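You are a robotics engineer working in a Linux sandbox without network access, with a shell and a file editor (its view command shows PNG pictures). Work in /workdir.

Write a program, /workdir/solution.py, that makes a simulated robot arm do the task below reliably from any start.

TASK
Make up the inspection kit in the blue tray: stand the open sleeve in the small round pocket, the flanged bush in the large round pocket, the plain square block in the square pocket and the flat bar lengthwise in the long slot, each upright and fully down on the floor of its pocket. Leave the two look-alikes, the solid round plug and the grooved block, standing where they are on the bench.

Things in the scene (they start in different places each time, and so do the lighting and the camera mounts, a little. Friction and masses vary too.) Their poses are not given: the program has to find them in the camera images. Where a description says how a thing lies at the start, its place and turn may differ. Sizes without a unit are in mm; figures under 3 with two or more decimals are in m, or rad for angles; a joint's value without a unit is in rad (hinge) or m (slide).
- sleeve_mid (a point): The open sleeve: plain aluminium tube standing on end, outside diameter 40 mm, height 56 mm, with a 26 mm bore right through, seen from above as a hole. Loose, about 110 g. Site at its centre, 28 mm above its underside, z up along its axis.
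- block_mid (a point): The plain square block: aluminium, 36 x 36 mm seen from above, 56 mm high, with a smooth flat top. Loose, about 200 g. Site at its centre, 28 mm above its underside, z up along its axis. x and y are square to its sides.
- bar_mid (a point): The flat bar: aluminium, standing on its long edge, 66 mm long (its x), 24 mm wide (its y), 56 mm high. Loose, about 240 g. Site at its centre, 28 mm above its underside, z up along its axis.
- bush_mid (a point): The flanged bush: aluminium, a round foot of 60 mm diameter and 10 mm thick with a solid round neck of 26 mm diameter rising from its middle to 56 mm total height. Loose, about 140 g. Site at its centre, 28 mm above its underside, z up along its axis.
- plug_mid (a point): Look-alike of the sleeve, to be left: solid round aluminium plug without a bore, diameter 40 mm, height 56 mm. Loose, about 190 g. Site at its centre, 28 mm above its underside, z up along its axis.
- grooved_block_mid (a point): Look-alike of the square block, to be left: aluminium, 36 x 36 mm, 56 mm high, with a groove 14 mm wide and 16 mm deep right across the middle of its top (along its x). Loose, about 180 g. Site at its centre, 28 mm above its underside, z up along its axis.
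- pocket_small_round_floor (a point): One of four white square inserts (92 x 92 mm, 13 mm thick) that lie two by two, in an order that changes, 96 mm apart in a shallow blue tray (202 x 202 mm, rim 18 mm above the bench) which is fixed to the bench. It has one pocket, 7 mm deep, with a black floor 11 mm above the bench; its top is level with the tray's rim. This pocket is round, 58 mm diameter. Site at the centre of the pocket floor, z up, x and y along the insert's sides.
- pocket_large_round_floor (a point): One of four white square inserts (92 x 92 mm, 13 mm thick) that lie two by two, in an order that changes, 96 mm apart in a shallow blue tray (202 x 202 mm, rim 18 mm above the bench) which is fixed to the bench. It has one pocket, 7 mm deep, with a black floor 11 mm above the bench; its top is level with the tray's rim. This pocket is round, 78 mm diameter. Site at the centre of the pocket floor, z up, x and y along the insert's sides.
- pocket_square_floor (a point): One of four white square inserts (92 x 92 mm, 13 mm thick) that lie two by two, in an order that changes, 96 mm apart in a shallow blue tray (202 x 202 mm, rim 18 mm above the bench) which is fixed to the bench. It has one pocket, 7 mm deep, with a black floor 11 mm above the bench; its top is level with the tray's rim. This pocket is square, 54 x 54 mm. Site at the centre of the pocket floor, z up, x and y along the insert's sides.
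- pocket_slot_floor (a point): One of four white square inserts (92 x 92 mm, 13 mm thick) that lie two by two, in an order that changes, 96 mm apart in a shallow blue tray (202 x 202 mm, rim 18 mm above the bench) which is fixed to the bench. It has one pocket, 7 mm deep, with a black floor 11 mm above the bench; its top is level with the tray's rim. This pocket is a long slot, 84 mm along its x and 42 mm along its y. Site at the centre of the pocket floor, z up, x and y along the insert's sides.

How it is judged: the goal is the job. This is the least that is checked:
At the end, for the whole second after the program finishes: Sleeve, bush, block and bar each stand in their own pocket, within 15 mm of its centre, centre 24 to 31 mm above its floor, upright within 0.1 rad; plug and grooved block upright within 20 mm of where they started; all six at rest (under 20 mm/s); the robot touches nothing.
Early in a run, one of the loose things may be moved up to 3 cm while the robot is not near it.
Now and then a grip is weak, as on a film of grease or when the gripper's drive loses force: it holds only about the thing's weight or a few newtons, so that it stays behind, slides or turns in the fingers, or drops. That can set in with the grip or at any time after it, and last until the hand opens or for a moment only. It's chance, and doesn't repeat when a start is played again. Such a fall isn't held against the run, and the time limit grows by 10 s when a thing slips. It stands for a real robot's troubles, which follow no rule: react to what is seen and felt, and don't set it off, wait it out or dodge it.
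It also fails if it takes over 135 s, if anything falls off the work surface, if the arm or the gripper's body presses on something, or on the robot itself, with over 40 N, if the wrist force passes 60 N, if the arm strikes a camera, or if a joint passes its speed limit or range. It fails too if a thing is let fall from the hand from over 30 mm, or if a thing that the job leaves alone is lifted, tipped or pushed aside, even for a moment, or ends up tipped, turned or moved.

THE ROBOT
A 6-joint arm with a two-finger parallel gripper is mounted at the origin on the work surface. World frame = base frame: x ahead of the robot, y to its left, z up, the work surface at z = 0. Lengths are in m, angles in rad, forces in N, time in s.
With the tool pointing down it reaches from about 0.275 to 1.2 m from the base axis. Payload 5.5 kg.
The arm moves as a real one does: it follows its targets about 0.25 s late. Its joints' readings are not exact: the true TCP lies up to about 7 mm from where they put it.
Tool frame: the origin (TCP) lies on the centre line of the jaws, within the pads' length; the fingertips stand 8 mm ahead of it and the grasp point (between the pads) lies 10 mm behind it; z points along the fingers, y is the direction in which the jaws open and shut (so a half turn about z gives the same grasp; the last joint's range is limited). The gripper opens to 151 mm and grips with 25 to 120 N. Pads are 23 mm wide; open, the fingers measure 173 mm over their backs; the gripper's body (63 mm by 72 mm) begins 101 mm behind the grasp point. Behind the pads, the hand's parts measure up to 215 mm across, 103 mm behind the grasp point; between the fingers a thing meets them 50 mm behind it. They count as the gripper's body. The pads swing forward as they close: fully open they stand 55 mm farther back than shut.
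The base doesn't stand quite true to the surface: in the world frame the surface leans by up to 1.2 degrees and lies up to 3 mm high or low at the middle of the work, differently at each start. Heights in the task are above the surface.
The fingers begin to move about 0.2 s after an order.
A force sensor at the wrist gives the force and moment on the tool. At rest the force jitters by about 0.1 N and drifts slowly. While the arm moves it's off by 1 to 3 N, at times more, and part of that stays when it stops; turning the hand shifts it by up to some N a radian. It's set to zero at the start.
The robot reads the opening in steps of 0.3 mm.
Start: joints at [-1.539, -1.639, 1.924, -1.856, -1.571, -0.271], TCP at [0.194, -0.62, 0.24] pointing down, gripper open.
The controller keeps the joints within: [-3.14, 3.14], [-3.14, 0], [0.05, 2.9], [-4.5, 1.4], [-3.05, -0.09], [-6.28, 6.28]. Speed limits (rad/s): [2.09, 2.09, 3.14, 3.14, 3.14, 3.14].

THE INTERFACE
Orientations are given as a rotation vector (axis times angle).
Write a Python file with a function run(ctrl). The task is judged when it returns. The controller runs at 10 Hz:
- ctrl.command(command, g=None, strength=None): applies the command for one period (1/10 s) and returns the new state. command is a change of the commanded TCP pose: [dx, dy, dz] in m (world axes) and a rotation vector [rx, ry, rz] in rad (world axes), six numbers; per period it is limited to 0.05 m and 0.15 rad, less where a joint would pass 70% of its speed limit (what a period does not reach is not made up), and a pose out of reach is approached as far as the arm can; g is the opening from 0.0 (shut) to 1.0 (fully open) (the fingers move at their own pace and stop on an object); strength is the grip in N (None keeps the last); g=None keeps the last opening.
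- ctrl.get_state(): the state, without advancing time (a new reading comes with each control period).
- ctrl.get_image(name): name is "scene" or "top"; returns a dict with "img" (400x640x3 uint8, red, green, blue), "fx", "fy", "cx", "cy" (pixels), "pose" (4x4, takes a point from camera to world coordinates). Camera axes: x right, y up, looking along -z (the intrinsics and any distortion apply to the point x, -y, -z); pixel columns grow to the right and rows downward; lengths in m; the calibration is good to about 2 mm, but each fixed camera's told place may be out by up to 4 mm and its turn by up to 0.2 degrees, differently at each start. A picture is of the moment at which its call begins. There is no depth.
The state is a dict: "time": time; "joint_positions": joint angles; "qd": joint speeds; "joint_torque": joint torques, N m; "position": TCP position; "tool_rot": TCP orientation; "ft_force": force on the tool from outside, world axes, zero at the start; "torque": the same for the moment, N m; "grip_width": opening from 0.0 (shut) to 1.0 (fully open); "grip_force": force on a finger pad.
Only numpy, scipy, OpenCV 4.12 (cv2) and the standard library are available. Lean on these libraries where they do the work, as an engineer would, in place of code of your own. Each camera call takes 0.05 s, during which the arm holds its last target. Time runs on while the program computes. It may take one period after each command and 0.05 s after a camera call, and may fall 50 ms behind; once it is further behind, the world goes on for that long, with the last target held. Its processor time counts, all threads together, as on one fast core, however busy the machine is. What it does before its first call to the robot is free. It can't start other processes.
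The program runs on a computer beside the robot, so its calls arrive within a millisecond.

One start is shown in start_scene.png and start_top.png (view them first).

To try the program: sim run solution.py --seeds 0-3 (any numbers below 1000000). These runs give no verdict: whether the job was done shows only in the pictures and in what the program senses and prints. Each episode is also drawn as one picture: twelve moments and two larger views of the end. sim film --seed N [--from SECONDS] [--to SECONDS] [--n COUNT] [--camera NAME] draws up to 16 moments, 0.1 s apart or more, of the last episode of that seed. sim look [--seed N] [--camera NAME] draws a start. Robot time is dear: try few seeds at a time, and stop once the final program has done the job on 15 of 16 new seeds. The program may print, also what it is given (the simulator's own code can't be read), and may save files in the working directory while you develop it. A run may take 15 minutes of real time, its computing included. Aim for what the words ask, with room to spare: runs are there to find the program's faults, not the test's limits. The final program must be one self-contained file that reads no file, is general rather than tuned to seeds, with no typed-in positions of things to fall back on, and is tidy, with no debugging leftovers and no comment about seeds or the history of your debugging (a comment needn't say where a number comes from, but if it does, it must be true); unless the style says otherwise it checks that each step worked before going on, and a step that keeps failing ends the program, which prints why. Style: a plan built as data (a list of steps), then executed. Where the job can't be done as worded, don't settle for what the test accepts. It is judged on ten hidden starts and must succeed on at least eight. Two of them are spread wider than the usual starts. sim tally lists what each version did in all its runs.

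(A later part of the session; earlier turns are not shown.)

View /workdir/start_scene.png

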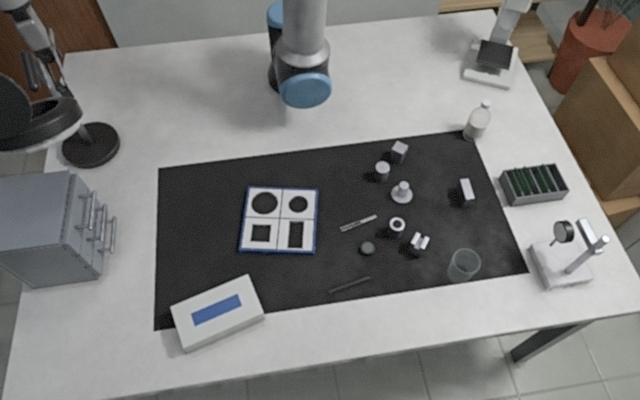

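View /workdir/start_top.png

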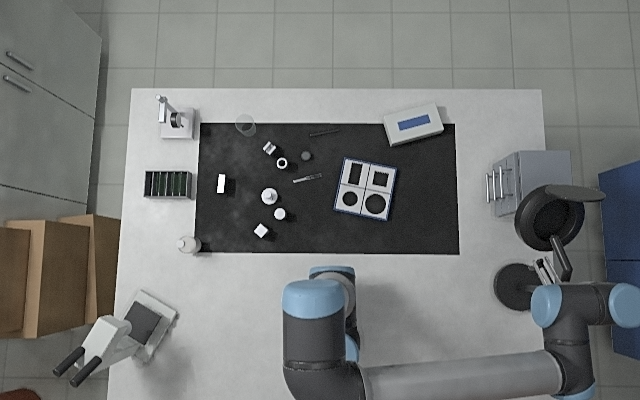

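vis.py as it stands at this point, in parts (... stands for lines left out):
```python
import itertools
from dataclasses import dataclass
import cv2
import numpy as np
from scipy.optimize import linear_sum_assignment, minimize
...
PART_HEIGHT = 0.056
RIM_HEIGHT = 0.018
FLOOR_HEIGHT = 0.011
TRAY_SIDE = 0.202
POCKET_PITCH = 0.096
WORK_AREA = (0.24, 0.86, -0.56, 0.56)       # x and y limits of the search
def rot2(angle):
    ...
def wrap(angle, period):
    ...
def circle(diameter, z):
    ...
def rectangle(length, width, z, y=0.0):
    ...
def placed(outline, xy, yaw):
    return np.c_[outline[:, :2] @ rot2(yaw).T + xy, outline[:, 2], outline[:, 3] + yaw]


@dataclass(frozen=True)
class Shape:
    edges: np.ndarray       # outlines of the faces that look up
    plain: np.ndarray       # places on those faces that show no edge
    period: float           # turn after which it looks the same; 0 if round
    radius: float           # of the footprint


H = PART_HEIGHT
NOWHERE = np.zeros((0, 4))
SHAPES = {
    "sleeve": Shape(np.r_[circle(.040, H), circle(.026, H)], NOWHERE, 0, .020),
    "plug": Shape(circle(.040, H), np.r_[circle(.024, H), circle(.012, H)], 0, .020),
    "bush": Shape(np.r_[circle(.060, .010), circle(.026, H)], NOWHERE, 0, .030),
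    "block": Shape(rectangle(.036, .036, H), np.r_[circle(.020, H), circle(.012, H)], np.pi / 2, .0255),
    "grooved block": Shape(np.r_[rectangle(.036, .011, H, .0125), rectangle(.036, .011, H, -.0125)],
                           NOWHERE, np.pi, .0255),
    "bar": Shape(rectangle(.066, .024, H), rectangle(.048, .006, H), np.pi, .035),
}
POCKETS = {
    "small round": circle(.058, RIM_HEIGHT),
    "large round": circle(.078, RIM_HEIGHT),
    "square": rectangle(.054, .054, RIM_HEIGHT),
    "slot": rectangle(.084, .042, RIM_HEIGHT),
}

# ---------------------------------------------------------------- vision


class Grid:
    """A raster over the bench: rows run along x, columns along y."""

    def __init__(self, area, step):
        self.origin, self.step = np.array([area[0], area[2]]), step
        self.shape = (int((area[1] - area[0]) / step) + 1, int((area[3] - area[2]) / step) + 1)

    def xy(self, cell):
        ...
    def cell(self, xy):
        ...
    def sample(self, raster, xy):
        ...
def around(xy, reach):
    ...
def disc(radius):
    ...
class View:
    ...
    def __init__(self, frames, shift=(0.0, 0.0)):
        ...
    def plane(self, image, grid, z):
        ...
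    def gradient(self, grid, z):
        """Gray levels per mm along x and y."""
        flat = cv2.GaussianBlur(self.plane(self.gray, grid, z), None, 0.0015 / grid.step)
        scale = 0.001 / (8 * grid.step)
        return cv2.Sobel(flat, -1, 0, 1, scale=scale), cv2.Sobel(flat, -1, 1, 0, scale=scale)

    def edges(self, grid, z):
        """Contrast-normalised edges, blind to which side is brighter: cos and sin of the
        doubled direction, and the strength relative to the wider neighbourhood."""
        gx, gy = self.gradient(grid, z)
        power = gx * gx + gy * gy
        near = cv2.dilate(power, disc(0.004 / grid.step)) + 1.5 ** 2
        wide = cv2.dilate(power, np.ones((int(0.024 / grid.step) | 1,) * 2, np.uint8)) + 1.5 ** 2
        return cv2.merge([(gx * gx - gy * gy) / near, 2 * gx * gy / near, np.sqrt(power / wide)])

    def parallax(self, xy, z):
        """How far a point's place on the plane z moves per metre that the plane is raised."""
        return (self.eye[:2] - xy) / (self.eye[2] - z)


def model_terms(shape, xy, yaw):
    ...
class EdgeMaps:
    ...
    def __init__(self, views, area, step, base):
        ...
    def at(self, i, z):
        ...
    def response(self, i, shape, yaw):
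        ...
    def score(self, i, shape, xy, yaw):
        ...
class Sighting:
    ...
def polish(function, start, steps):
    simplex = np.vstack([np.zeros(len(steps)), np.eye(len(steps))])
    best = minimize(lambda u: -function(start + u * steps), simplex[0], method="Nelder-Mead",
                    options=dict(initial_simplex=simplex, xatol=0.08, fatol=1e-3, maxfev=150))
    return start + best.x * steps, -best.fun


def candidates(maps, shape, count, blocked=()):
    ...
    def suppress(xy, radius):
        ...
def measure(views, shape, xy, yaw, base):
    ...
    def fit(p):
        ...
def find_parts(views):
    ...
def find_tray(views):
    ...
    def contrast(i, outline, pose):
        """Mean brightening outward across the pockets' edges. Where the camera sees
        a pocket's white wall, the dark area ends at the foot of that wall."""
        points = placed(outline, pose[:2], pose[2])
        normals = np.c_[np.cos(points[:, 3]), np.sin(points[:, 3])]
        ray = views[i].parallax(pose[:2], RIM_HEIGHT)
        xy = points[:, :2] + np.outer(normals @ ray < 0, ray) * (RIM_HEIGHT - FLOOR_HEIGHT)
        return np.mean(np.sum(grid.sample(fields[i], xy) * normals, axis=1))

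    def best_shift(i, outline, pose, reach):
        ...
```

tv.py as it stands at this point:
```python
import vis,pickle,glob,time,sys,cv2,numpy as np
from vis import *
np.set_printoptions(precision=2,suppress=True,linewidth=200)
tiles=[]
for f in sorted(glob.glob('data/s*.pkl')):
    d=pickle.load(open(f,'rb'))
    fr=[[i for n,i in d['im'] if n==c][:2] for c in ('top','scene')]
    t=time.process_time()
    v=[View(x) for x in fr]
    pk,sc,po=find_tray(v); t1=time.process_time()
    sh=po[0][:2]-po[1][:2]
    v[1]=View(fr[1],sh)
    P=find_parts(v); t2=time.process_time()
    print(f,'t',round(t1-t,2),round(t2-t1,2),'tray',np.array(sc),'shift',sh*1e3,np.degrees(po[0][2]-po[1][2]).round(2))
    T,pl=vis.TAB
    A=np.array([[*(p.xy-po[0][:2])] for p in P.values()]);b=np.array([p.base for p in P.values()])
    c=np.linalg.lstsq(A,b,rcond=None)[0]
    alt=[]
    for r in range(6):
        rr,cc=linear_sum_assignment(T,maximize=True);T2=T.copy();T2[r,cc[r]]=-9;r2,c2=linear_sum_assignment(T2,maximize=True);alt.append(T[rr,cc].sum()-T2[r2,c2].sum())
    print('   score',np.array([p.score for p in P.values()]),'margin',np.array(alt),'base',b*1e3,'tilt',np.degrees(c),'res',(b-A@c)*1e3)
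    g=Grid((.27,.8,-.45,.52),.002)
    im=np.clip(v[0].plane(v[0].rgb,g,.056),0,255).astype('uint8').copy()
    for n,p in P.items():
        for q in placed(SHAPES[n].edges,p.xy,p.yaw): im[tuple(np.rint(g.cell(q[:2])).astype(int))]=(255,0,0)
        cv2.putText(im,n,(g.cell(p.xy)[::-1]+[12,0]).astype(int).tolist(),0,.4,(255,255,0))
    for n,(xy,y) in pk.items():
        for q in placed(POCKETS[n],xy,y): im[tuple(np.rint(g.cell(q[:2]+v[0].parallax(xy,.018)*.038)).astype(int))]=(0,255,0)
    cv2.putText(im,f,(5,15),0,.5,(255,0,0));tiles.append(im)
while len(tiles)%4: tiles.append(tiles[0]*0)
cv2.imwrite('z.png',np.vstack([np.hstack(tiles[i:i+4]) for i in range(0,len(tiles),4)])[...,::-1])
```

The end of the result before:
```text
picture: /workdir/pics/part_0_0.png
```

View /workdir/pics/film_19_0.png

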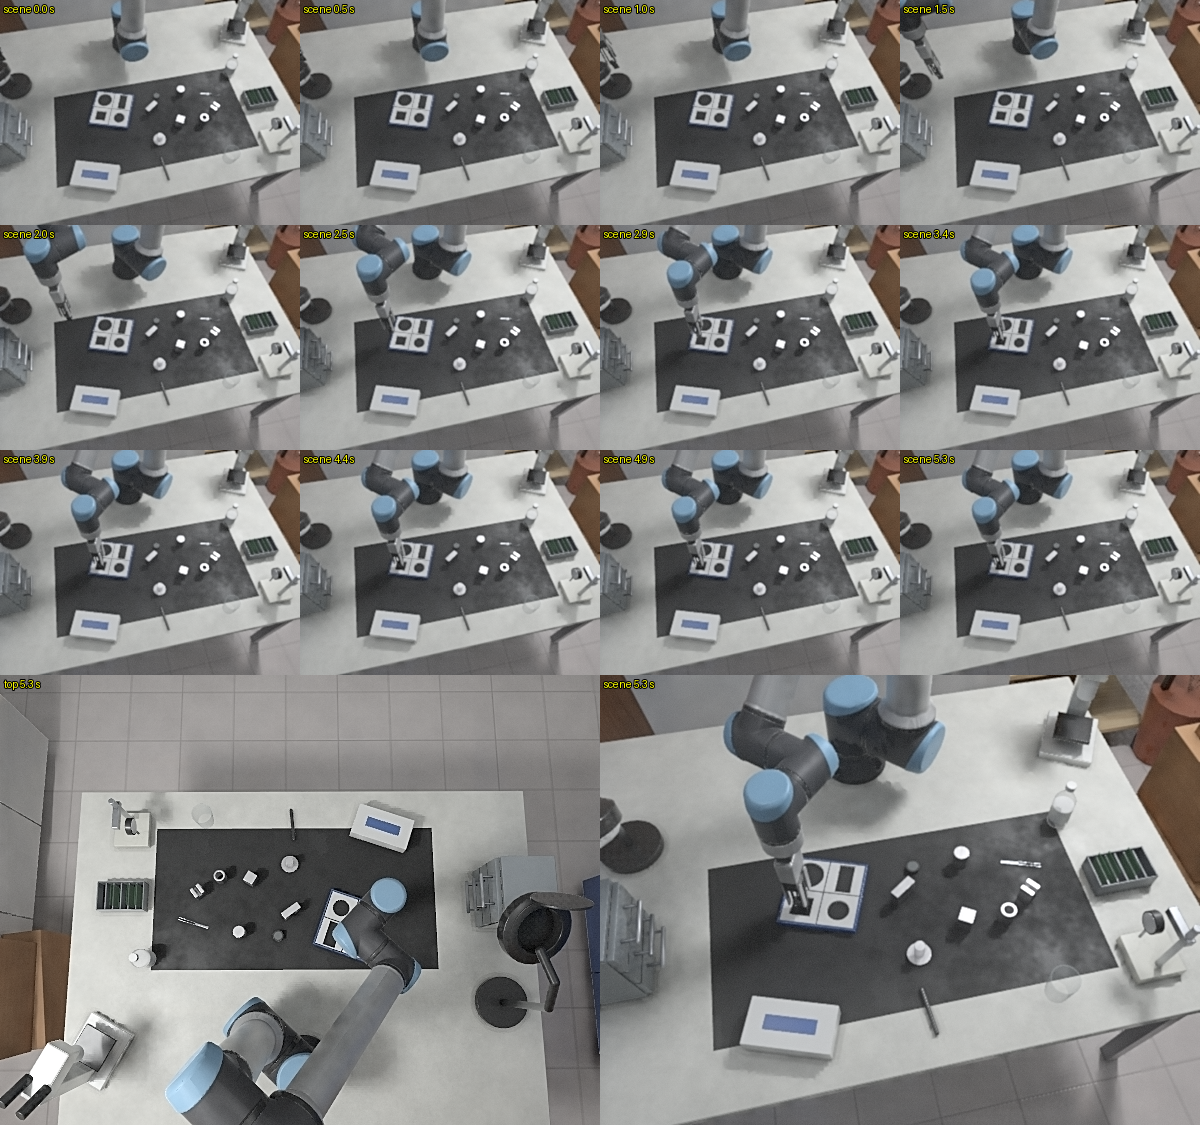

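```bash
cd /workdir; cat > solution.py <<'E'
"""Make up the inspection kit: stand four parts in their pockets and leave the two look-alikes.

Parts and pockets are found by matching their outlines in both cameras. The job is a list of
steps (see make_plan) that execute() works through; every step checks its own result.
"""
import itertools
from collections import Counter, deque, namedtuple
from dataclasses import dataclass

import cv2
import numpy as np
from scipy.optimize import linear_sum_assignment, minimize
from scipy.sparse.csgraph import dijkstra
from scipy.spatial.transform import Rotation

cv2.setNumThreads(1)


class StepFailed(Exception):
    """A step found that it did not have its effect."""


# ---------------------------------------------------------------- shapes

HEIGHT = 0.056                              # of every part
RIM_HEIGHT = 0.018
FLOOR_HEIGHT = 0.011
TRAY_SIDE = 0.202
POCKET_PITCH = 0.096
WORK_AREA = (0.24, 0.86, -0.56, 0.56)       # x and y limits of the search


def rot2(angle):
    c, s = np.cos(angle), np.sin(angle)
    return np.array([[c, -s], [s, c]])


def heading(angle):
    return np.stack([np.cos(angle), np.sin(angle)], axis=-1)


def wrap(angle, period):
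    return (angle + period / 2) % period - period / 2


def distance(a, b):
    return np.linalg.norm(np.subtract(a, b), axis=-1)


def circle(diameter, z, hole=False):
    """Outline samples, one row each: x, y, z and the direction that leads off the face."""
    a = np.linspace(0, 2 * np.pi, int(np.pi * diameter / 0.003), endpoint=False)
    return np.c_[diameter / 2 * heading(a), np.full_like(a, z), a + np.pi * hole]


def rectangle(length, width, z, y=0.0):
    rows = []
    for side, (out, along) in enumerate([(length, width), (width, length)] * 2):
        t = np.linspace(-1, 1, max(2, int(along / 0.003))) * (along / 2 - 0.003)
        xy = np.c_[np.full_like(t, out / 2), t] @ rot2(side * np.pi / 2).T + [0, y]
        rows.append(np.c_[xy, np.full_like(t, z), np.full_like(t, side * np.pi / 2)])
    return np.vstack(rows)


def placed(outline, xy, yaw):
    return np.c_[outline[:, :2] @ rot2(yaw).T + xy, outline[:, 2], outline[:, 3] + yaw]


@dataclass(frozen=True)
class Shape:
    edges: np.ndarray       # outlines of the faces that look up
    plain: np.ndarray       # places on those faces that show no edge
    body: np.ndarray        # outline of what a finger can meet
    period: float           # turn after which it looks the same; 0 if round
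    radius: float           # of the footprint
    grips: tuple = ()       # (turn of the hand against the part, width between the pads)


def all_round(width):
    return tuple((turn, width) for turn in np.radians(np.arange(0, 180, 15)))


NOWHERE = np.zeros((0, 4))
DISC, NECK = circle(.040, HEIGHT), circle(.026, HEIGHT)
SQUARE, OBLONG = rectangle(.036, .036, HEIGHT), rectangle(.066, .024, HEIGHT)
MIDDLE = np.r_[circle(.021, HEIGHT), circle(.012, HEIGHT)]
SHAPES = {
    "sleeve": Shape(np.r_[DISC, circle(.026, HEIGHT, hole=True)], NOWHERE, DISC, 0, .020, all_round(.040)),
    "bush": Shape(np.r_[circle(.060, .010), NECK], NOWHERE, NECK, 0, .030, all_round(.026)),
    "block": Shape(SQUARE, MIDDLE, SQUARE, np.pi / 2, .0255, ((0, .036), (np.pi / 2, .036))),
    "bar": Shape(OBLONG, rectangle(.048, .007, HEIGHT), OBLONG, np.pi, .035, ((0, .024), (np.pi / 2, .066))),
    "plug": Shape(DISC, MIDDLE, DISC, 0, .020),
    "grooved block": Shape(np.r_[rectangle(.036, .011, HEIGHT, .0125), rectangle(.036, .011, HEIGHT, -.0125)],
                           NOWHERE, SQUARE, np.pi, .0255),
}
POCKETS = {                                 # by the part that belongs in each
    "sleeve": circle(.058, RIM_HEIGHT),
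    "bush": circle(.078, RIM_HEIGHT),
    "block": rectangle(.054, .054, RIM_HEIGHT),
    "bar": rectangle(.084, .042, RIM_HEIGHT),
}

# ---------------------------------------------------------------- vision

GOOD_MATCH = 0.42           # least outline score that counts as seeing a part
GOOD_TRAY = 6.0             # least contrast of the pockets' edges, gray levels per mm

Pose = namedtuple("Pose", "xy yaw")
Sighting = namedtuple("Sighting", "xy yaw base score")      # base: height of its underside, by stereo


class Grid:
    """A raster over the bench: rows run along x, columns along y."""

    def __init__(self, area, step):
        self.origin, self.step = np.array([area[0], area[2]]), step
        self.shape = (int((area[1] - area[0]) / step) + 1, int((area[3] - area[2]) / step) + 1)

    def xy(self, cell):
        return self.origin + self.step * np.asarray(cell)

    def points(self):
        return self.xy(np.moveaxis(np.indices(self.shape), 0, -1))

    def sample(self, raster, xy):
        cells = ((xy - self.origin) / self.step)[None, :, ::-1]
        return cv2.remap(raster, np.ascontiguousarray(cells, np.float32), None, cv2.INTER_LINEAR)[0]

    def correlate(self, raster, xy, weights):
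        """At every cell, the weighted sum of the raster at the offsets xy."""
        half = int(np.abs(xy).max() / self.step) + 2
        kernel = np.zeros((2 * half + 1, 2 * half + 1) + raster.shape[2:], np.float32)
        np.add.at(kernel, tuple(np.rint(xy / self.step).astype(int).T + half), weights)
        padded = cv2.copyMakeBorder(raster, *[half] * 4, cv2.BORDER_CONSTANT)
        return cv2.matchTemplate(padded, kernel, cv2.TM_CCORR)

    def dilate(self, raster, radius):
        return cv2.dilate(raster, cv2.getStructuringElement(cv2.MORPH_ELLIPSE, (2 * round(radius / self.step) + 1,) * 2))


def around(xy, reach):
    return xy[0] - reach, xy[0] + reach, xy[1] - reach, xy[1] + reach


class View:
    """One camera's picture, to be resampled on level planes over the bench."""

    def __init__(self, frames, shift=(0.0, 0.0)):
        f = frames[0]
        self.rgb = np.mean([frame["img"] for frame in frames], axis=0, dtype=np.float32)
        self.gray = cv2.cvtColor(self.rgb, cv2.COLOR_RGB2GRAY)
        self.eye = f["pose"][:3, 3] + [*shift, 0]
        self.matrix = np.array([[f["fx"], 0, -f["cx"]], [0, -f["fy"], -f["cy"]], [0, 0, -1]]) @ f["pose"][:3, :3].T

    def plane(self, image, grid, z):
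        homography = self.matrix @ np.c_[[0, grid.step, 0], [grid.step, 0, 0], [*grid.origin, z] - self.eye]
        return cv2.warpPerspective(image, homography, grid.shape[::-1], borderMode=cv2.BORDER_REPLICATE,
                                   flags=cv2.WARP_INVERSE_MAP | cv2.INTER_CUBIC)

    def gradient(self, grid, z):
        """Gray levels per mm along x and y."""
        flat = cv2.GaussianBlur(self.plane(self.gray, grid, z), None, 0.0015 / grid.step)
        scale = 0.001 / (8 * grid.step)
        return cv2.Sobel(flat, -1, 0, 1, scale=scale), cv2.Sobel(flat, -1, 1, 0, scale=scale)

    def edges(self, grid, z):
        """Contrast-normalised edges, blind to which side is brighter: cos and sin of the
        doubled direction, and the strength relative to the wider neighbourhood."""
        gx, gy = self.gradient(grid, z)
        power, noise = gx * gx + gy * gy, 1.5 ** 2
        near = grid.dilate(power, 0.004) + noise
        wide = cv2.dilate(power, np.ones((int(0.024 / grid.step) | 1,) * 2, np.uint8)) + noise
        return cv2.merge([(gx * gx - gy * gy) / near, 2 * gx * gy / near, np.sqrt(power / wide)])

    def parallax(self, xy, z):
        """How far a point's place on the plane z moves per metre that the plane is raised."""
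        return (self.eye[:2] - xy) / (self.eye[2] - z)


class EdgeMaps:
    """The cameras' edges over an area, for matching things whose underside is at height `base`."""

    def __init__(self, views, area, step, base):
        self.views, self.grid, self.base, self.cache = views, Grid(area, step), base, {}

    def levels(self, i, shape, xy, yaw, swell=0.0):
        """For each height in the shape: view i's edges there, the sample places and their weights.
        Glare makes bright faces look larger by `swell`."""
        count = len(shape.edges)
        points = placed(np.concatenate([shape.edges, shape.plain]), xy, yaw)
        points[:count, :2] += swell * heading(points[:count, 3])
        weights = np.zeros((len(points), 3))
        weights[:count, :2] = heading(2 * points[:count, 3]) / count
        weights[count:, 2] = -0.5 / max(len(shape.plain), 1)
        for z in set(points[:, 2]):
            if (i, z) not in self.cache:
                self.cache[i, z] = self.views[i].edges(self.grid, self.base + z)
            level = points[:, 2] == z
            yield self.cache[i, z], points[level, :2], weights[level]

    def response(self, i, shape, yaw):
        return sum(self.grid.correlate(*level) for level in self.levels(i, shape, (0, 0), yaw, 0.0007))

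    def score(self, i, shape, xy, yaw, swell):
        return sum(np.vdot(self.grid.sample(edges, places), weights)
                   for edges, places, weights in self.levels(i, shape, xy, yaw, swell))


def polish(function, start, steps):
    """Local maximum of a function and its value."""
    simplex = np.vstack([np.zeros(len(steps)), np.eye(len(steps))])
    best = minimize(lambda u: -function(start + u * steps), simplex[0], method="Nelder-Mead",
                    options=dict(initial_simplex=simplex, xatol=0.15, fatol=2e-3, maxfev=160))
    return start + best.x * steps, -best.fun


def candidates(maps, shape, allowed, count):
    """The best few rough poses of a shape within a mask. The cameras may disagree a little."""
    yaws = np.arange(0, shape.period - 1e-6, np.radians(15)) if shape.period else [0.0]
    stack = np.array([maps.response(0, shape, yaw) + maps.grid.dilate(maps.response(1, shape, yaw), 0.007)
                      for yaw in yaws])
    best, points = np.where(allowed, stack.max(axis=0), 0), maps.grid.points()
    least = 0.7 * max(best.max(), 0.1)
    for _ in range(count):
        cell = np.unravel_index(best.argmax(), best.shape)
        if best[cell] < least:
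            return
        yield Pose(points[cell], yaws[stack[(slice(None), *cell)].argmax()])
        best[distance(points, points[cell]) < 0.02] = 0


def measure(views, shape, guess, base):
    """Fit a shape to both pictures near a guessed pose and triangulate it."""
    maps = EdgeMaps(views, around(guess.xy, shape.radius + 0.03), 0.001, base)
    rays = [view.parallax(guess.xy, base + shape.edges[:, 2].mean()) for view in views]
    across = rot2(np.pi / 2) @ (rays[1] - rays[0]) / distance(*rays)

    def fit(p):
        xy, (yaw, rise, mismatch, swell) = p[:2], p[2:]
        first = maps.score(0, shape, xy - rise * rays[0], yaw, 0.0004)
        second = maps.score(1, shape, xy - rise * rays[1] + mismatch * across, yaw, swell)
        return (first + second) / 2 - 0.02 * ((mismatch / 0.003) ** 2 + (rise / 0.015) ** 2 + (swell / 0.0025) ** 4)

    start = max((np.r_[guess.xy + rise * rays[0], guess.yaw, rise, 0, swell]
                 for rise in np.linspace(-0.015, 0.015, 11) for swell in (0.0005, 0.002)), key=fit)
    p, score = polish(fit, start, np.array([0.0015, 0.0015, 0.08 if shape.period else 0, 0.002, 0.001, 0.0005]))
    return Sighting(p[:2] + p[4] * across / 2, p[2], base + p[3], score)


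def find_parts(views, tray):
    """All six parts on the bench: each gets the place that explains the pictures best as a whole."""
    maps = EdgeMaps(views, WORK_AREA, 0.0025, 0.0)
    allowed = off_tray(tray, maps.grid.points()) > 0.01
    places, seen = [], {}
    for row, shape in enumerate(SHAPES.values()):
        for guess in candidates(maps, shape, allowed, 3):
            sighting = measure(views, shape, guess, 0.0)
            near = [distance(sighting.xy, place) < 0.035 for place in places]
            if not any(near):
                places.append(sighting.xy)
            key = row, (near + [True]).index(True)
            if key not in seen or seen[key].score < sighting.score:
                seen[key] = sighting
    table = np.zeros((len(SHAPES), len(places) + len(SHAPES)))
    for key, sighting in seen.items():
        table[key] = sighting.score
    parts = {}
    for name, key in zip(SHAPES, zip(*linear_sum_assignment(table, maximize=True))):
        if table[key] < GOOD_MATCH:
            raise StepFailed(f"the {name} is not to be seen")
        parts[name] = seen[key]
    return parts


def off_tray(tray, xy):
    """Distance outside the tray's rim; negative inside."""
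    return np.abs((xy - tray.xy) @ rot2(tray.yaw)).max(axis=-1) - TRAY_SIDE / 2


def find_blue_rim(view):
    grid = Grid(WORK_AREA, 0.004)
    rgb = view.plane(view.rgb, grid, RIM_HEIGHT)
    blue = np.clip(rgb[..., 2] - rgb[..., 0] - 6, 0, 20)
    rim, inside = (rectangle(side, side, 0) for side in (TRAY_SIDE - 0.005, TRAY_SIDE - 0.04))
    weights = np.r_[np.ones(len(rim)), -np.ones(len(inside))]
    yaws = np.radians(np.arange(-45, 45, 3))
    stack = np.array([grid.correlate(blue, placed(np.r_[rim, inside], (0, 0), yaw)[:, :2], weights) for yaw in yaws])
    turn, *cell = np.unravel_index(stack.argmax(), stack.shape)
    return np.r_[grid.xy(cell), yaws[turn]]


def find_tray(views):
    """The tray and its pockets in the first view, and the shift that brings the second view onto it."""
    rough = find_blue_rim(views[0])
    grid = Grid(around(rough, 0.17), 0.001)
    fields = [cv2.merge(view.gradient(grid, RIM_HEIGHT)) for view in views]

    def contrast(i, outline, pose):
        """Mean brightening outward across the pockets' edges. Where the camera sees
        a pocket's white wall, the dark area ends at the foot of that wall."""
        points = placed(outline, pose[:2], pose[2])
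        normals, ray = heading(points[:, 3]), views[i].parallax(pose[:2], RIM_HEIGHT)
        xy = points[:, :2] + np.outer(normals @ ray < 0, ray) * (RIM_HEIGHT - FLOOR_HEIGHT)
        return np.vdot(grid.sample(fields[i], xy), normals) / len(xy)

    def best_shift(i, outline, reach):
        poses = [rough + [*s, 0] for s in itertools.product(np.arange(-reach, reach + 1e-6, 0.003), repeat=2)]
        return max(((contrast(i, outline, pose), pose) for pose in poses), key=lambda pair: pair[0])

    seats = np.array([[1, 1], [-1, 1], [-1, -1], [1, -1]]) * POCKET_PITCH / 2
    table = np.array([[[best_shift(0, placed(outline, seat, turn), 0.003)[0] for turn in (0, np.pi / 2)]
                       for seat in seats] for outline in POCKETS.values()])
    layout = {name: Pose(seats[seat], table[row, seat].argmax() * np.pi / 2)
              for name, row, seat in zip(POCKETS, *linear_sum_assignment(table.max(axis=2), maximize=True))}
    outline = np.vstack([placed(POCKETS[name], *pose) for name, pose in layout.items()])
    fits = [polish(lambda p: contrast(i, outline, p), best_shift(i, outline, 0.018)[1], np.array([.001, .001, .015]))
            for i in range(2)]
    (first, second), scores = zip(*fits)
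    if min(scores) < GOOD_TRAY:
        raise StepFailed("the tray's pockets are not to be seen")
    tray = Pose(first[:2], (first[2] + second[2]) / 2)
    pockets = {name: Pose(tray.xy + rot2(tray.yaw) @ seat, tray.yaw + turn) for name, (seat, turn) in layout.items()}
    return tray, pockets, first[:2] - second[:2]


# ---------------------------------------------------------------- arm

PERIOD = 0.1
FULL_OPENING = 0.151
TIP_AHEAD = 0.008           # fingertips ahead of the TCP
GRIP_STRENGTH = 30.0
FREE_SPEED = 0.45
TURN_SPEED = 1.3
TOUCH_SPEED = 0.005         # contacts are stiff, so the arm has to creep up to them
TOUCH_FORCE = 4.0
BUMP_FORCE = 15.0


def pointing_down(yaw):
    return Rotation.from_euler("xz", [np.pi, yaw])


class Arm:
    """Smooth moves of the downward-pointing hand, watched for bumps and for loss of the held part."""

    def __init__(self, ctrl):
        self.ctrl, self.state = ctrl, ctrl.get_state()
        self.target = np.array(self.state["position"])
        self.rotation = Rotation.from_rotvec(self.state["tool_rot"])
        self.yaw = self.rotation.as_euler("xyz")[2]
        self.opening = None     # the order for the fingers
        self.held = None        # width of the part in the hand

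    @property
    def width(self):
        return self.state["grip_width"] * FULL_OPENING

    def tick(self, target=None, yaw=None):
        """One control period towards a pose; by default the last one is held."""
        target = self.target if target is None else np.array(target)
        self.yaw = self.yaw if yaw is None else yaw
        rotation = pointing_down(self.yaw)
        change = np.r_[target - self.target, (rotation * self.rotation.inv()).as_rotvec()]
        self.target, self.rotation = target, rotation
        self.state = self.ctrl.command(change, g=self.opening, strength=GRIP_STRENGTH)
        if self.held is not None and self.width < self.held - 0.008:
            self.held = None
            raise StepFailed("the part slipped out of the fingers")

    def follow(self, curve, yaw, seconds):
        """Move along curve(u), u from 0 to 1, with eased ends."""
        count, yaw0, force0 = max(2, int(np.ceil(seconds / PERIOD))), self.yaw, self.state["ft_force"]
        ramp = np.minimum(np.minimum(np.arange(count), np.arange(count)[::-1]) + 1, 4)
        for u in np.cumsum(ramp) / ramp.sum():
            self.tick(curve(u), yaw0 + u * (yaw - yaw0))
            if distance(self.state["ft_force"], force0) > BUMP_FORCE:
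                self.tick(self.state["position"] + [0, 0, 0.005])
                raise StepFailed("the hand bumped into something")

    def duration(self, length, speed, yaw):
        return max(length / speed, abs(yaw - self.yaw) / TURN_SPEED) + 3 * PERIOD

    def move(self, xy, z, speed, yaw=None):
        start, goal, yaw = self.target, np.r_[xy, z], self.yaw if yaw is None else yaw
        self.follow(lambda u: start + u * (goal - start), yaw, self.duration(distance(start, goal), speed, yaw))

    def move_to_height(self, z, speed):
        self.move(self.target[:2], z, speed)

    def swing(self, xy, z, yaw):
        """A free move on an arc about the base."""
        start, goal = (np.array([np.hypot(*p[:2]), np.arctan2(p[1], p[0]), p[2]]) for p in (self.target, [*xy, z]))

        def curve(u):
            radius, angle, height = start + u * (goal - start)
            return np.r_[radius * heading(angle), height]

        sweep = (goal - start) * [1, max(start[0], goal[0], FREE_SPEED / 1.1), 1]
        self.follow(curve, yaw, self.duration(np.linalg.norm(sweep), FREE_SPEED, yaw))

    def settle(self, tolerance=0.0007):
        """Wait for the arm to arrive, and make up what the controller's limits have cut off."""
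        for _ in range(30):
            if distance(self.state["position"], self.target) < tolerance:
                return
            if np.abs(self.state["qd"]).max() < 0.003:
                goal, self.target = self.target, np.array(self.state["position"])
                self.rotation = Rotation.from_rotvec(self.state["tool_rot"])
                self.move(goal[:2], goal[2], 0.1)
            self.tick()
        raise StepFailed("the arm does not reach its target")

    def creep(self, goal):
        """Move slowly to a goal. On contact, ease off and return the place; otherwise return None."""
        start, forces = self.target, deque([self.state["ft_force"]], maxlen=5)
        count = int(np.ceil(distance(start, goal) / (TOUCH_SPEED * PERIOD)))
        direction = (goal - start) / distance(start, goal)
        for u in np.r_[np.linspace(0, 1, count + 1)[1:], 1, 1]:
            self.tick(start + u * (goal - start))
            if distance(self.state["ft_force"], np.median(forces, axis=0)) > TOUCH_FORCE:
                contact = np.array(self.state["position"])
                self.tick(contact - 0.002 * direction)
                self.tick(contact - 0.0004 * direction)
                return contact
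            forces.append(self.state["ft_force"])
        return None

    def open(self, width):
        self.held, self.opening = None, width / FULL_OPENING

    def wait_for_fingers(self):
        widths = deque(maxlen=3)
        for count in range(25):
            self.tick()
            widths.append(self.width)
            if count >= 4 and np.ptp(widths) < 0.0005:
                return


# ---------------------------------------------------------------- planning of grips and routes

FINGER = np.array([0.0115, 0.0055])         # half width and half thickness of a fingertip

Grip = namedtuple("Grip", "yaw width opening room merit")


def choose_grip(name, parts, clutter):
    """The turn and opening of the hand that leave the fingers most room beside their neighbours."""
    part = parts[name]
    others = np.vstack([placed(SHAPES[n].body, p.xy, p.yaw)[:, :2] for n, p in parts.items() if n != name])
    grips = []
    for (turn, width), gap in itertools.product(SHAPES[name].grips, (0.016, 0.013, 0.010, 0.007)):
        yaw, reach = part.yaw + turn, width / 2 + gap + FINGER[1]
        local = np.abs((others - part.xy) @ rot2(yaw))
        room = min(gap, np.linalg.norm(np.maximum(np.abs(local - [0, reach]) - FINGER, 0), axis=1).min())
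        beyond = np.array(list(itertools.product((-.015, 0, .015), np.outer((-1, 1), reach + np.arange(4) * .008).flat)))
        crowding = clutter(part.xy + beyond @ rot2(yaw).T).mean()
        grips.append(Grip(yaw, width, width + 2 * gap, room, room - 0.004 * crowding - 0.08 * width))
    return max(grips, key=lambda grip: grip.merit)


def segment_distance(a, b, point):
    span = b - a
    u = np.sum((point - a) * span, axis=-1) / np.maximum(np.sum(span * span, axis=-1), 1e-12)
    return distance(a + np.clip(u, 0, 1)[..., None] * span, point)


def plan_route(name, goal, parts, free_area):
    """Waypoints that take a part between the others to a goal; None if it has to go over them."""
    start = parts[name].xy
    obstacles = [(p.xy, SHAPES[n].radius + SHAPES[name].radius) for n, p in parts.items() if n != name]
    detours = [xy + (radius + berth) * heading(angle) for xy, radius in obstacles
               for berth in (0.02, 0.05) for angle in np.radians(np.arange(0, 360, 30))]
    nodes = np.array([start, goal] + [xy for xy in detours if np.hypot(*xy) > 0.34
                                      and cv2.pointPolygonTest(free_area, xy.tolist(), True) > -0.025])
    a, b = nodes[:, None], nodes[None]
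    cost = distance(a, b) + 0.08
    for xy, radius in obstacles:
        room = segment_distance(a, b, xy) - radius
        cost += 3 * np.clip(0.04 - room, 0, None)
        cost[room < min(0.012, distance(start, xy) - radius - 0.001)] = np.inf
    total, previous = dijkstra(cost, indices=0, return_predecessors=True)
    if not np.isfinite(total[1]):
        return None
    route = [1]
    while previous[route[0]] > 0:
        route.insert(0, previous[route[0]])
    return nodes[route]


# ---------------------------------------------------------------- the steps

LOOK_FROM = np.array([0.21, -0.33])         # here the arm hides nothing from either camera
TRAVEL_HEIGHT = 0.19
GRIP_DEPTH = 0.028          # fingertips below a part's top
CARRY_HEIGHT = RIM_HEIGHT + GRIP_DEPTH      # of the underside: clears the tray even if the part slides down
CARRY_SPEED = 0.18
SEATED_WITHIN = 0.010


class Job:
    """What is known about the bench, and the steps that change it. Places are as the top camera
    sees them; the hand is seen at its reported place plus `hand_offset`."""

    def __init__(self, ctrl):
        self.ctrl, self.arm = ctrl, Arm(ctrl)
        self.shift = np.zeros(2)
        self.parts, self.seated = {}, set()
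        self.lesson = None

    def view(self, camera, frames=2):
        return View([self.ctrl.get_image(camera) for _ in range(frames)], self.shift if camera == "scene" else (0, 0))

    def views(self):
        return [self.view("top"), self.view("scene")]

    def bench(self, xy):
        """Height of the bench by stereo, which puts it at zero under the tray."""
        return float(self.slope @ (xy - self.tray.xy))

    def hand_height(self, underside):
        """TCP height at which the fingers hold a part with its underside at a stereo height."""
        return underside + self.level + HEIGHT - GRIP_DEPTH + TIP_AHEAD

    def clutter(self, xy):
        """From 0 on bare bench to 1 where the first picture showed any edge."""
        return self.grid.sample(self.busy, xy)

    def withdraw(self):
        """Take the empty hand up and out of the cameras' view."""
        arm = self.arm
        if arm.target[2] < TRAVEL_HEIGHT - 0.05:
            arm.move_to_height(TRAVEL_HEIGHT - 0.05, 0.25)
        arm.swing(LOOK_FROM, TRAVEL_HEIGHT, arm.yaw + wrap(-np.pi / 4 - arm.yaw, np.pi) * (abs(arm.yaw) > np.pi))
        arm.settle(0.03)

    def survey(self):
        """Find the tray, the parts and the lean of the bench."""
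        self.shift = np.zeros(2)
        views = self.views()
        self.tray, self.pockets, self.shift = find_tray(views)
        views[1].eye[:2] += self.shift
        self.parts = find_parts(views, self.tray)
        places = np.array([part.xy for part in self.parts.values()])
        bases = [part.base for part in self.parts.values()]
        self.slope = np.linalg.lstsq(np.r_[places - self.tray.xy, 0.07 * np.eye(2)], bases + [0, 0], rcond=None)[0]
        self.level = -self.bench((places.mean(axis=0) + self.tray.xy) / 2)
        self.hand_offset = 0.4 * self.shift                 # the truth is likely between the two cameras
        self.offset_variance = 0.0035 ** 2 * np.eye(2)
        corners = self.tray.xy + TRAY_SIDE / np.sqrt(2) * heading(self.tray.yaw + np.pi * np.arange(0.25, 2, 0.5))
        self.free_area = cv2.convexHull(np.r_[places, corners].astype(np.float32))
        self.grid, self.first_view = Grid(WORK_AREA, 0.003), views[0]
        self.busy = self.grid.dilate(np.clip(np.hypot(*views[0].gradient(self.grid, 0.03)) - 0.8, 0, 1), 0.006)
        self.first_places = dict(zip(self.parts, places))

    def support(self, xy):
        """Height of the underside of a part that stands at xy."""
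        return self.bench(xy) + (FLOOR_HEIGHT if off_tray(self.tray, xy) < 0 else 0)

    def locate(self, name, views):
        """Find a part again, searching ever farther from where it was last known to be."""
        shape, last = SHAPES[name], self.parts[name]
        found = measure(views, shape, last, self.support(last.xy))
        if found.score > 0.85 * last.score and distance(found.xy, last.xy) < 0.003:
            return found
        for reach in (0.09, 0.25):
            maps = EdgeMaps(views, around(last.xy, reach), 0.002, self.support(last.xy))
            points = maps.grid.points()
            now, before = (view.plane(view.gray, maps.grid, HEIGHT) for view in (views[0], self.first_view))
            allowed = (cv2.blur(np.abs(now - before), (13, 13)) > 8) | (distance(points, self.first_places[name]) < 0.04)
            for other, part in self.parts.items():
                if other != name:
                    allowed &= distance(points, part.xy) > 0.03
            sightings = [measure(views, shape, guess, self.support(guess.xy))
                         for guess in candidates(maps, shape, allowed, 3)]
            found = max(sightings, key=lambda sighting: sighting.score, default=None)
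            if found and found.score > GOOD_MATCH:
                return found
        raise StepFailed(f"the {name} is not to be seen standing")

    def look(self):
        """Bring all parts' poses up to date and note which are in their pockets."""
        views = self.views()
        for name in self.parts:
            self.parts[name] = self.locate(name, views)
        self.seated = {name for name in self.pockets if self.is_seated(name)}

    def is_seated(self, name):
        part, pocket, period = self.parts[name], self.pockets[name], SHAPES[name].period
        askew = abs(wrap(part.yaw - pocket.yaw, period)) if period else 0
        return (distance(part.xy, pocket.xy) < SEATED_WITHIN and askew < 0.25
                and part.base < self.bench(pocket.xy) + FLOOR_HEIGHT + 0.0045)

    def has_moved(self, name, view):
        """Whether the scene camera shows a part clearly, but not where it is thought to be."""
        part, shape = self.parts[name], SHAPES[name]
        maps = EdgeMaps([view], around(part.xy, 0.085), 0.0015, part.base)
        response, offset = maps.response(0, shape, part.yaw), distance(maps.grid.points(), part.xy)
        here, elsewhere = response[offset < 0.003].max(), response[offset < 0.04].max()
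        return elsewhere > 0.38 and here < 0.7 * elsewhere

    def approach(self, name):
        """Bring the open hand over a part and make sure that nothing there has moved meanwhile."""
        arm, part = self.arm, self.parts[name]
        self.grip = choose_grip(name, self.parts, self.clutter)
        if self.grip.room < 0.003:
            raise StepFailed(f"there is no room for the fingers beside the {name}")
        arm.open(self.grip.opening)
        arm.swing(part.xy - self.hand_offset, TRAVEL_HEIGHT, arm.yaw + wrap(self.grip.yaw - arm.yaw, np.pi))
        arm.settle(0.01)
        view = self.view("scene", 1)
        for other, place in self.parts.items():
            if distance(place.xy, part.xy) < 0.13 and self.has_moved(other, view):
                raise StepFailed(f"the {other} has moved")

    def grasp(self, name):
        arm, part = self.arm, self.parts[name]
        self.pick_base = self.bench(part.xy) if off_tray(self.tray, part.xy) > 0.02 else part.base
        height = self.hand_height(self.pick_base)
        if self.grip.room < 0.0095:
            arm.move_to_height(height + GRIP_DEPTH + 0.006, 0.2)
            arm.settle()
            if arm.creep(np.r_[arm.target[:2], height + GRIP_DEPTH - 0.012]) is not None:
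                raise StepFailed(f"a finger came down on something beside the {name}")
        arm.move_to_height(height, 0.15)
        arm.settle(0.002)
        arm.opening = 0.0
        arm.wait_for_fingers()
        if abs(arm.width - self.grip.width) > 0.005:
            raise StepFailed(f"the fingers closed to {arm.width * 1000:.0f} mm, which is not the {name}")
        arm.held = arm.width
        self.picked = Pose(arm.target[:2], arm.yaw), part

    def carry(self, name):
        """Lift the part and take it over its pocket: low, and round the other parts where there is a way."""
        arm, part, pocket, period = self.arm, self.parts[name], self.pockets[name], SHAPES[name].period
        route, lift = plan_route(name, pocket.xy, self.parts, self.free_area), CARRY_HEIGHT
        if route is None:
            route, lift = [pocket.xy], FLOOR_HEIGHT + HEIGHT + GRIP_DEPTH
        turn = wrap(pocket.yaw - part.yaw, period) if period else 0.0
        legs = distance(route, np.r_[[part.xy], route[:-1]]) + 1e-6
        try:
            arm.move_to_height(self.hand_height(self.bench(part.xy) + lift), 0.1)
            arm.settle(0.008)
            for xy, share in zip(route, legs / legs.sum()):
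                arm.move(xy - self.hand_offset, self.hand_height(self.bench(xy) + lift), CARRY_SPEED, arm.yaw + share * turn)
                arm.settle(0.008)
            if lift > CARRY_HEIGHT:
                arm.move_to_height(self.hand_height(self.bench(pocket.xy) + CARRY_HEIGHT), 0.1)
            arm.settle()
        finally:
            self.parts[name] = part._replace(xy=arm.state["position"][:2] + self.hand_offset, yaw=part.yaw + turn)

    def seat(self, name):
        """Lower the part until it stands. If that is too high for the floor, feel about for the pocket."""
        arm = self.arm
        floor = self.hand_height(self.bench(self.pockets[name].xy) + FLOOR_HEIGHT)
        centre = arm.target[:2]
        contact = arm.creep(np.r_[centre, floor - 0.012])
        if contact is None:
            raise StepFailed(f"the {name} met no floor")
        print("  contact", name, (contact[2] - floor) * 1e3)  # DEV
        self.lesson = None
        if contact[2] < floor + 0.0045:
            self.lesson = Pose(centre, arm.yaw)
            return
        above = contact[2] + 0.002
        for angle in arm.yaw + np.pi * np.array([0.5, -0.5, 0, 1]):
            xy = centre + 0.006 * heading(angle)
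            arm.move_to_height(above, 0.02)
            arm.move(xy, above, 0.015)
            arm.settle()
            touch = arm.creep(np.r_[xy, contact[2] - 0.011])
            print("  search", None if touch is None else (touch[2] - floor) * 1e3)  # DEV
            if touch is not None and touch[2] < contact[2] - 0.004:
                return
        arm.move_to_height(above, 0.02)
        arm.move(centre, above, 0.015)
        arm.settle()
        if arm.creep(np.r_[centre, floor - 0.012]) is None:
            raise StepFailed(f"the {name} met no floor")

    def release(self, name):
        self.arm.open(self.grip.width + 0.026)
        self.arm.wait_for_fingers()
        if self.arm.width < self.grip.width + 0.015:
            raise StepFailed(f"the fingers did not let go of the {name}")

    def confirm(self, name):
        """Check that the part is seated, and learn from where it stands how the hand is offset."""
        if name not in self.seated:
            raise StepFailed(f"the {name} is not seated in its pocket")
        if self.lesson is None:
            return
        # The jaws centre a part across the pads; along the pads it keeps the offset it was picked with.
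        (pick, before), place, self.lesson = self.picked, self.lesson, None
        kept = np.outer(heading(place.yaw), heading(pick.yaw))
        model = np.eye(2) - kept
        surprise = self.parts[name].xy - place.xy - kept @ (before.xy - pick.xy) - model @ self.hand_offset
        gain = self.offset_variance @ model.T @ np.linalg.inv(model @ self.offset_variance @ model.T + 0.0015 ** 2 * np.eye(2))
        self.hand_offset = self.hand_offset + gain @ surprise
        self.offset_variance = (np.eye(2) - gain @ model) @ self.offset_variance + 0.0007 ** 2 * np.eye(2)

    def confirm_all(self):
        missing = [name for name in self.pockets if name not in self.seated]
        if missing:
            raise StepFailed(f"not seated: {', '.join(missing)}")

    def let_go(self):
        """After a failure, free the hand. A part still held is first set down where it is."""
        arm = self.arm
        if arm.held is not None:
            try:
                arm.creep(np.r_[arm.target[:2], self.hand_height(self.bench(arm.target[:2])) - 0.012])
            except StepFailed as failure:
                print(f"while setting it down: {failure}")
        if arm.opening == 0.0:
            arm.open(max(arm.width, 0.0) + 0.026)
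            arm.wait_for_fingers()

    def best_order(self):
        """The parts still to be placed: roomy grips first, then pockets that others would block."""
        def ease(name):
            room = min(choose_grip(name, self.parts, self.clutter).room, 0.013)
            return room + 0.02 * (self.pockets[name].xy - self.tray.xy) @ away

        away = self.tray.xy - np.mean(list(self.first_places.values()), axis=0)
        away /= np.linalg.norm(away)
        return sorted((name for name in self.pockets if name not in self.seated), key=ease, reverse=True)


# ---------------------------------------------------------------- the plan

MAX_FAILURES = 4            # of any one step

Step = namedtuple("Step", "action part", defaults=[None])

SURVEY = [Step("withdraw"), Step("survey")]
INSPECT = [Step("withdraw"), Step("look")]
RECOVER = [Step("let_go")] + INSPECT


def make_plan(order):
    """The steps that put the given parts in their pockets."""
    plan = []
    for name in order:
        plan += [Step(action, name) for action in ("approach", "grasp", "carry", "seat", "release")]
        plan += INSPECT + [Step("confirm", name)]
    return plan + [Step("confirm_all")]


def execute(job, plan, failures):
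    """Run steps in order. False as soon as one fails; SystemExit-free: gives up by raising."""
    for step in plan:
        try:
            getattr(job, step.action)(*filter(None, [step.part]))
        except StepFailed as failure:
            failures[step] += 1
            print(f"{job.arm.state['time']:.1f} s, {step.action}: {failure}")
            return False
    return True


def run(ctrl):
    job, failures = Job(ctrl), Counter()
    prelude = SURVEY
    while max(failures.values(), default=0) < MAX_FAILURES:
        if execute(job, prelude, failures) and execute(job, make_plan(job.best_order()), failures):
            print(f"The kit is complete after {job.arm.state['time']:.1f} s.")
            return
        prelude = RECOVER if job.parts else SURVEY
    step = failures.most_common(1)[0][0]
    print(f"Giving up: the step '{' '.join(filter(None, step))}' failed {MAX_FAILURES} times.")
E
cat > devtail.py <<'E'

import pickle, os, traceback
np.set_printoptions(precision=1,suppress=True,linewidth=200)
_run=run
class Proxy:
    def __init__(s,c): s.c=c; s.log=[]; s.im=[]; s.ev=[]
    def get_state(s): return s.c.get_state()
    def command(s,cmd,g=None,strength=None):
        st=s.c.command(cmd,g=g,strength=strength); s.log.append((np.array(cmd),g,st)); return st
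    def get_image(s,n):
        i=s.c.get_image(n); s.im.append((s.c.get_state()['time'],n,i)); return i
def _wrap(n):
    f=getattr(Job,n)
    def g(self,*a):
        self.ctrl.ev.append((self.arm.state['time'],n,a))
        r=f(self,*a)
        t=self.ctrl.get_state()['time']
        if n=='survey': print('%.1f survey shift'%t,self.shift*1e3,'slope',np.degrees(self.slope),'scores',[round(float(p.score),2) for p in self.parts.values()])
        if n=='grasp': print('%.1f grasp'%t,a[0],'room %.1f w %.1f F %.1f'%(self.grip.room*1e3,self.arm.width*1e3,self.arm.state['grip_force']))
        if n=='look':
            print('%.1f look'%t,' | '.join('%s %s dz%.1f y%.1f s%.2f'%(k,(p.xy-self.pockets[k].xy)*1e3,(p.base-self.support(p.xy))*1e3,np.degrees(wrap(p.yaw-self.pockets[k].yaw,SHAPES[k].period or 1e-9)),p.score) for k,p in self.parts.items() if k in self.pockets and off_tray(self.tray,p.xy)<0.02),'e',self.hand_offset*1e3)
        return r
    setattr(Job,n,g)
for n in 'withdraw survey look approach grasp carry seat release let_go'.split(): _wrap(n)
def run(ctrl):
    p=Proxy(ctrl)
    try: _run(p)
    finally:
        key=int(p.im[0][2]['pose'][0,3]*1e6) if p.im else 0
        print('log',key)
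        pickle.dump(dict(log=p.log,im=p.im,ev=p.ev),open('logs/%d.pkl'%key,'wb'))
E
mkdir -p logs; cat > dev.sh <<'E'
cd /workdir; cat solution.py devtail.py > dev.py; sim run dev.py --seeds $1
E
cat > tv.py <<'E'
import pickle,glob,time,numpy as np
from solution import *
np.set_printoptions(precision=2,suppress=True,linewidth=200)
for f in sorted(glob.glob('data/s*.pkl')):
    d=pickle.load(open(f,'rb'))
    fr=[[i for n,i in d['im'] if n==c][:2] for c in ('top','scene')]
    t=time.process_time()
    v=[View(x) for x in fr]
    tr,pk,sh=find_tray(v); v[1]=View(fr[1],sh)
    P=find_parts(v,tr); t2=time.process_time()
    A=np.array([p.xy-tr.xy for p in P.values()]);b=np.array([p.base for p in P.values()])
    c=np.linalg.lstsq(A,b,rcond=None)[0]
    print(f,round(t2-t,2),np.array([p.score for p in P.values()]),'tilt',np.degrees(c),'res',(b-A@c)*1e3,[ (round(choose_grip(n,P,lambda x:np.zeros(1)).room*1e3)) for n in pk])
E
OMP_NUM_THREADS=1 python3 tv.py; time sh dev.sh 0
```

```text
data/s0.pkl 1.04 [0.81 0.64 0.79 0.84 0.81 0.75] tilt [-0.69  0.47] res [ 0.04 -0.28 -0.39 -1.64 -0.77  1.52] [16, 16, 16, 16]
data/s1.pkl 0.99 [0.64 0.64 0.79 0.77 0.78 0.63] tilt [-0.81 -0.31] res [-0.66 -0.85 -1.03 -0.89 -0.02  1.92] [16, 16, 16, 16]
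data/s14.pkl 1.01 [0.75 0.65 0.77 0.66 0.74 0.64] tilt [ 0.29 -0.78] res [-0.84  0.45 -0.6  -1.2  -1.36  2.01] [16, 16, 16, 16]
data/s18.pkl 1.06 [0.79 0.63 0.76 0.52 0.81 0.64] tilt [ 0.67 -0.28] res [-0.32  0.35  0.41 -0.05 -0.04 -0.37] [16, 16, 16, 16]
data/s2.pkl 1.07 [0.57 0.62 0.81 0.8  0.82 0.75] tilt [0.56 0.45] res [-0.38  0.41 -0.63 -0.68 -0.34  1.22] [16, 16, 16, 16]
data/s20.pkl 1.08 [0.77 0.62 0.77 0.82 0.79 0.7 ] tilt [ 0.61 -1.18] res [-0.6   0.16  0.02 -0.53 -0.6   0.98] [16, 16, 16, 16]
data/s28.pkl 1.09 [0.81 0.67 0.78 0.6  0.77 0.73] tilt [ 0.46 -0.53] res [-0.78  0.79 -0.18  0.89 -1.31 -0.88] [16, 16, 16, 16]
data/s29.pkl 1.04 [0.84 0.6  0.73 0.75 0.77 0.76] tilt [-0.78 -1.65] res [-0.42 -1.26  0.51  0.1   0.03  0.5 ] [16, 16, 13, 13]
data/s34.pkl 1.01 [0.73 0.66 0.79 0.8  0.8  0.72] tilt [-0.24 -0.13] res [ 0.42  0.78 -0.95 -0.67 -0.87  0.12] [16, 16, 16, 16]
data/s35.pkl 1.01 [0.71 0.68 0.82 0.82 0.83 0.78] tilt [-0.07 -0.01] res [-0.69  0.15 -0.56 -0.37 -1.12  1.34] [16, 16, 16, 16]
data/s39.pkl 1.03 [0.8  0.51 0.76 0.78 0.81 0.68] tilt [0.68 0.17] res [-1.    0.45  1.    0.09  0.25 -1.03] [16, 16, 16, 16]
data/s4.pkl 1.02 [0.82 0.65 0.58 0.72 0.79 0.72] tilt [-0.77  0.04] res [-0.53  0.03 -0.05  0.08  0.89 -0.97] [16, 16, 16, 16]
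data/s46.pkl 1.01 [0.77 0.64 0.82 0.6  0.83 0.78] tilt [-0.11 -1.09] res [-1.    0.44  0.28  0.32 -0.65  0.16] [16, 16, 16, 16]
data/s48.pkl 1.08 [0.77 0.62 0.75 0.79 0.8  0.59] tilt [-0.43 -0.91] res [-2.1   1.54 -0.   -0.02 -0.94 -0.09] [16, 16, 16, 16]
data/s58.pkl 1.01 [0.79 0.65 0.79 0.77 0.81 0.65] tilt [-1.33  0.15] res [-0.39  0.59  0.06 -0.94  0.33 -0.61] [16, 16, 16, 16]
data/s6.pkl 1.06 [0.82 0.66 0.81 0.82 0.8  0.75] tilt [-0.68 -0.19] res [-0.24 -1.25 -0.63  0.1   0.88  0.32] [16, 16, 10, 16]
data/s61.pkl 1.06 [0.78 0.65 0.8  0.71 0.81 0.67] tilt [0.63 0.11] res [ 0.23  0.29 -0.68  0.43 -1.31  0.29] [16, 16, 16, 16]
data/s62.pkl 1.01 [0.81 0.6  0.8  0.81 0.75 0.73] tilt [ 0.09 -1.11] res [-0.68 -0.49  0.13  0.41  0.14 -0.11] [16, 16, 16, 16]
seed 0: ran (88.08 s, 1.73 s of it while the program computed)
  peaks (forces smoothed over 0.04 s; joint_speed as a share of its limit): {'wrist_N': 12.2, 'joint_speed': 0.49}
  printed:
    2.4 survey shift [12.9  0.5] slope [-0.6  0.5] scores [0.8, 0.64, 0.79, 0.84, 0.81, 0.74]
    4.9 s, approach: the block has moved
    7.6 look  e [5.2 0.2]
    12.8 grasp block room 16.0 w 35.2 F 32.0
      contact block -2.708476556205798
    28.4 look block [-4.1  3.5] dz-3.9 y1.0 s0.47 e [5.2 0.2]
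    33.3 grasp bush room 16.0 w 24.6 F 30.2
      contact bush -4.105866035278058
    48.1 look bush [1.3 1.5] dz-4.0 y0.0 s0.58 | block [-4.5  3.8] dz-3.4 y-0.2 s0.45 e [1.  1.8]
    53.5 grasp sleeve room 16.0 w 39.1 F 30.9
      contact sleeve -2.707936246370675
    69.2 look sleeve [-1.1  0.3] dz-4.3 y0.0 s0.54 | bush [1.4 1.5] dz-3.9 y0.0 s0.59 | block [-4.2  3.7] dz-2.8 y0.5 s0.44 e [1.7 3.4]
    73.7 grasp bar room 16.0 w 23.2 F 31.3
      contact bar -0.9393253651569302
    86.7 look sleeve [-1.1  0.6] dz-4.2 y0.0 s0.56 | bush [1.3 1.5] dz-4.2 y0.0 s0.58 | block [-4.2  3.8] dz-2.3 y0.7 s0.45 | bar [-1.5  1.3] dz-3.4 y-0.2 s0.60 e [1.3 3.3]
    The kit is complete after 86.4 s.
    log 291302
seed 0 drawn, picture: /workdir/pics/film_20_0.png
1 run

real	1m7.425s
user	0m0.025s
sys	0m0.008s
```

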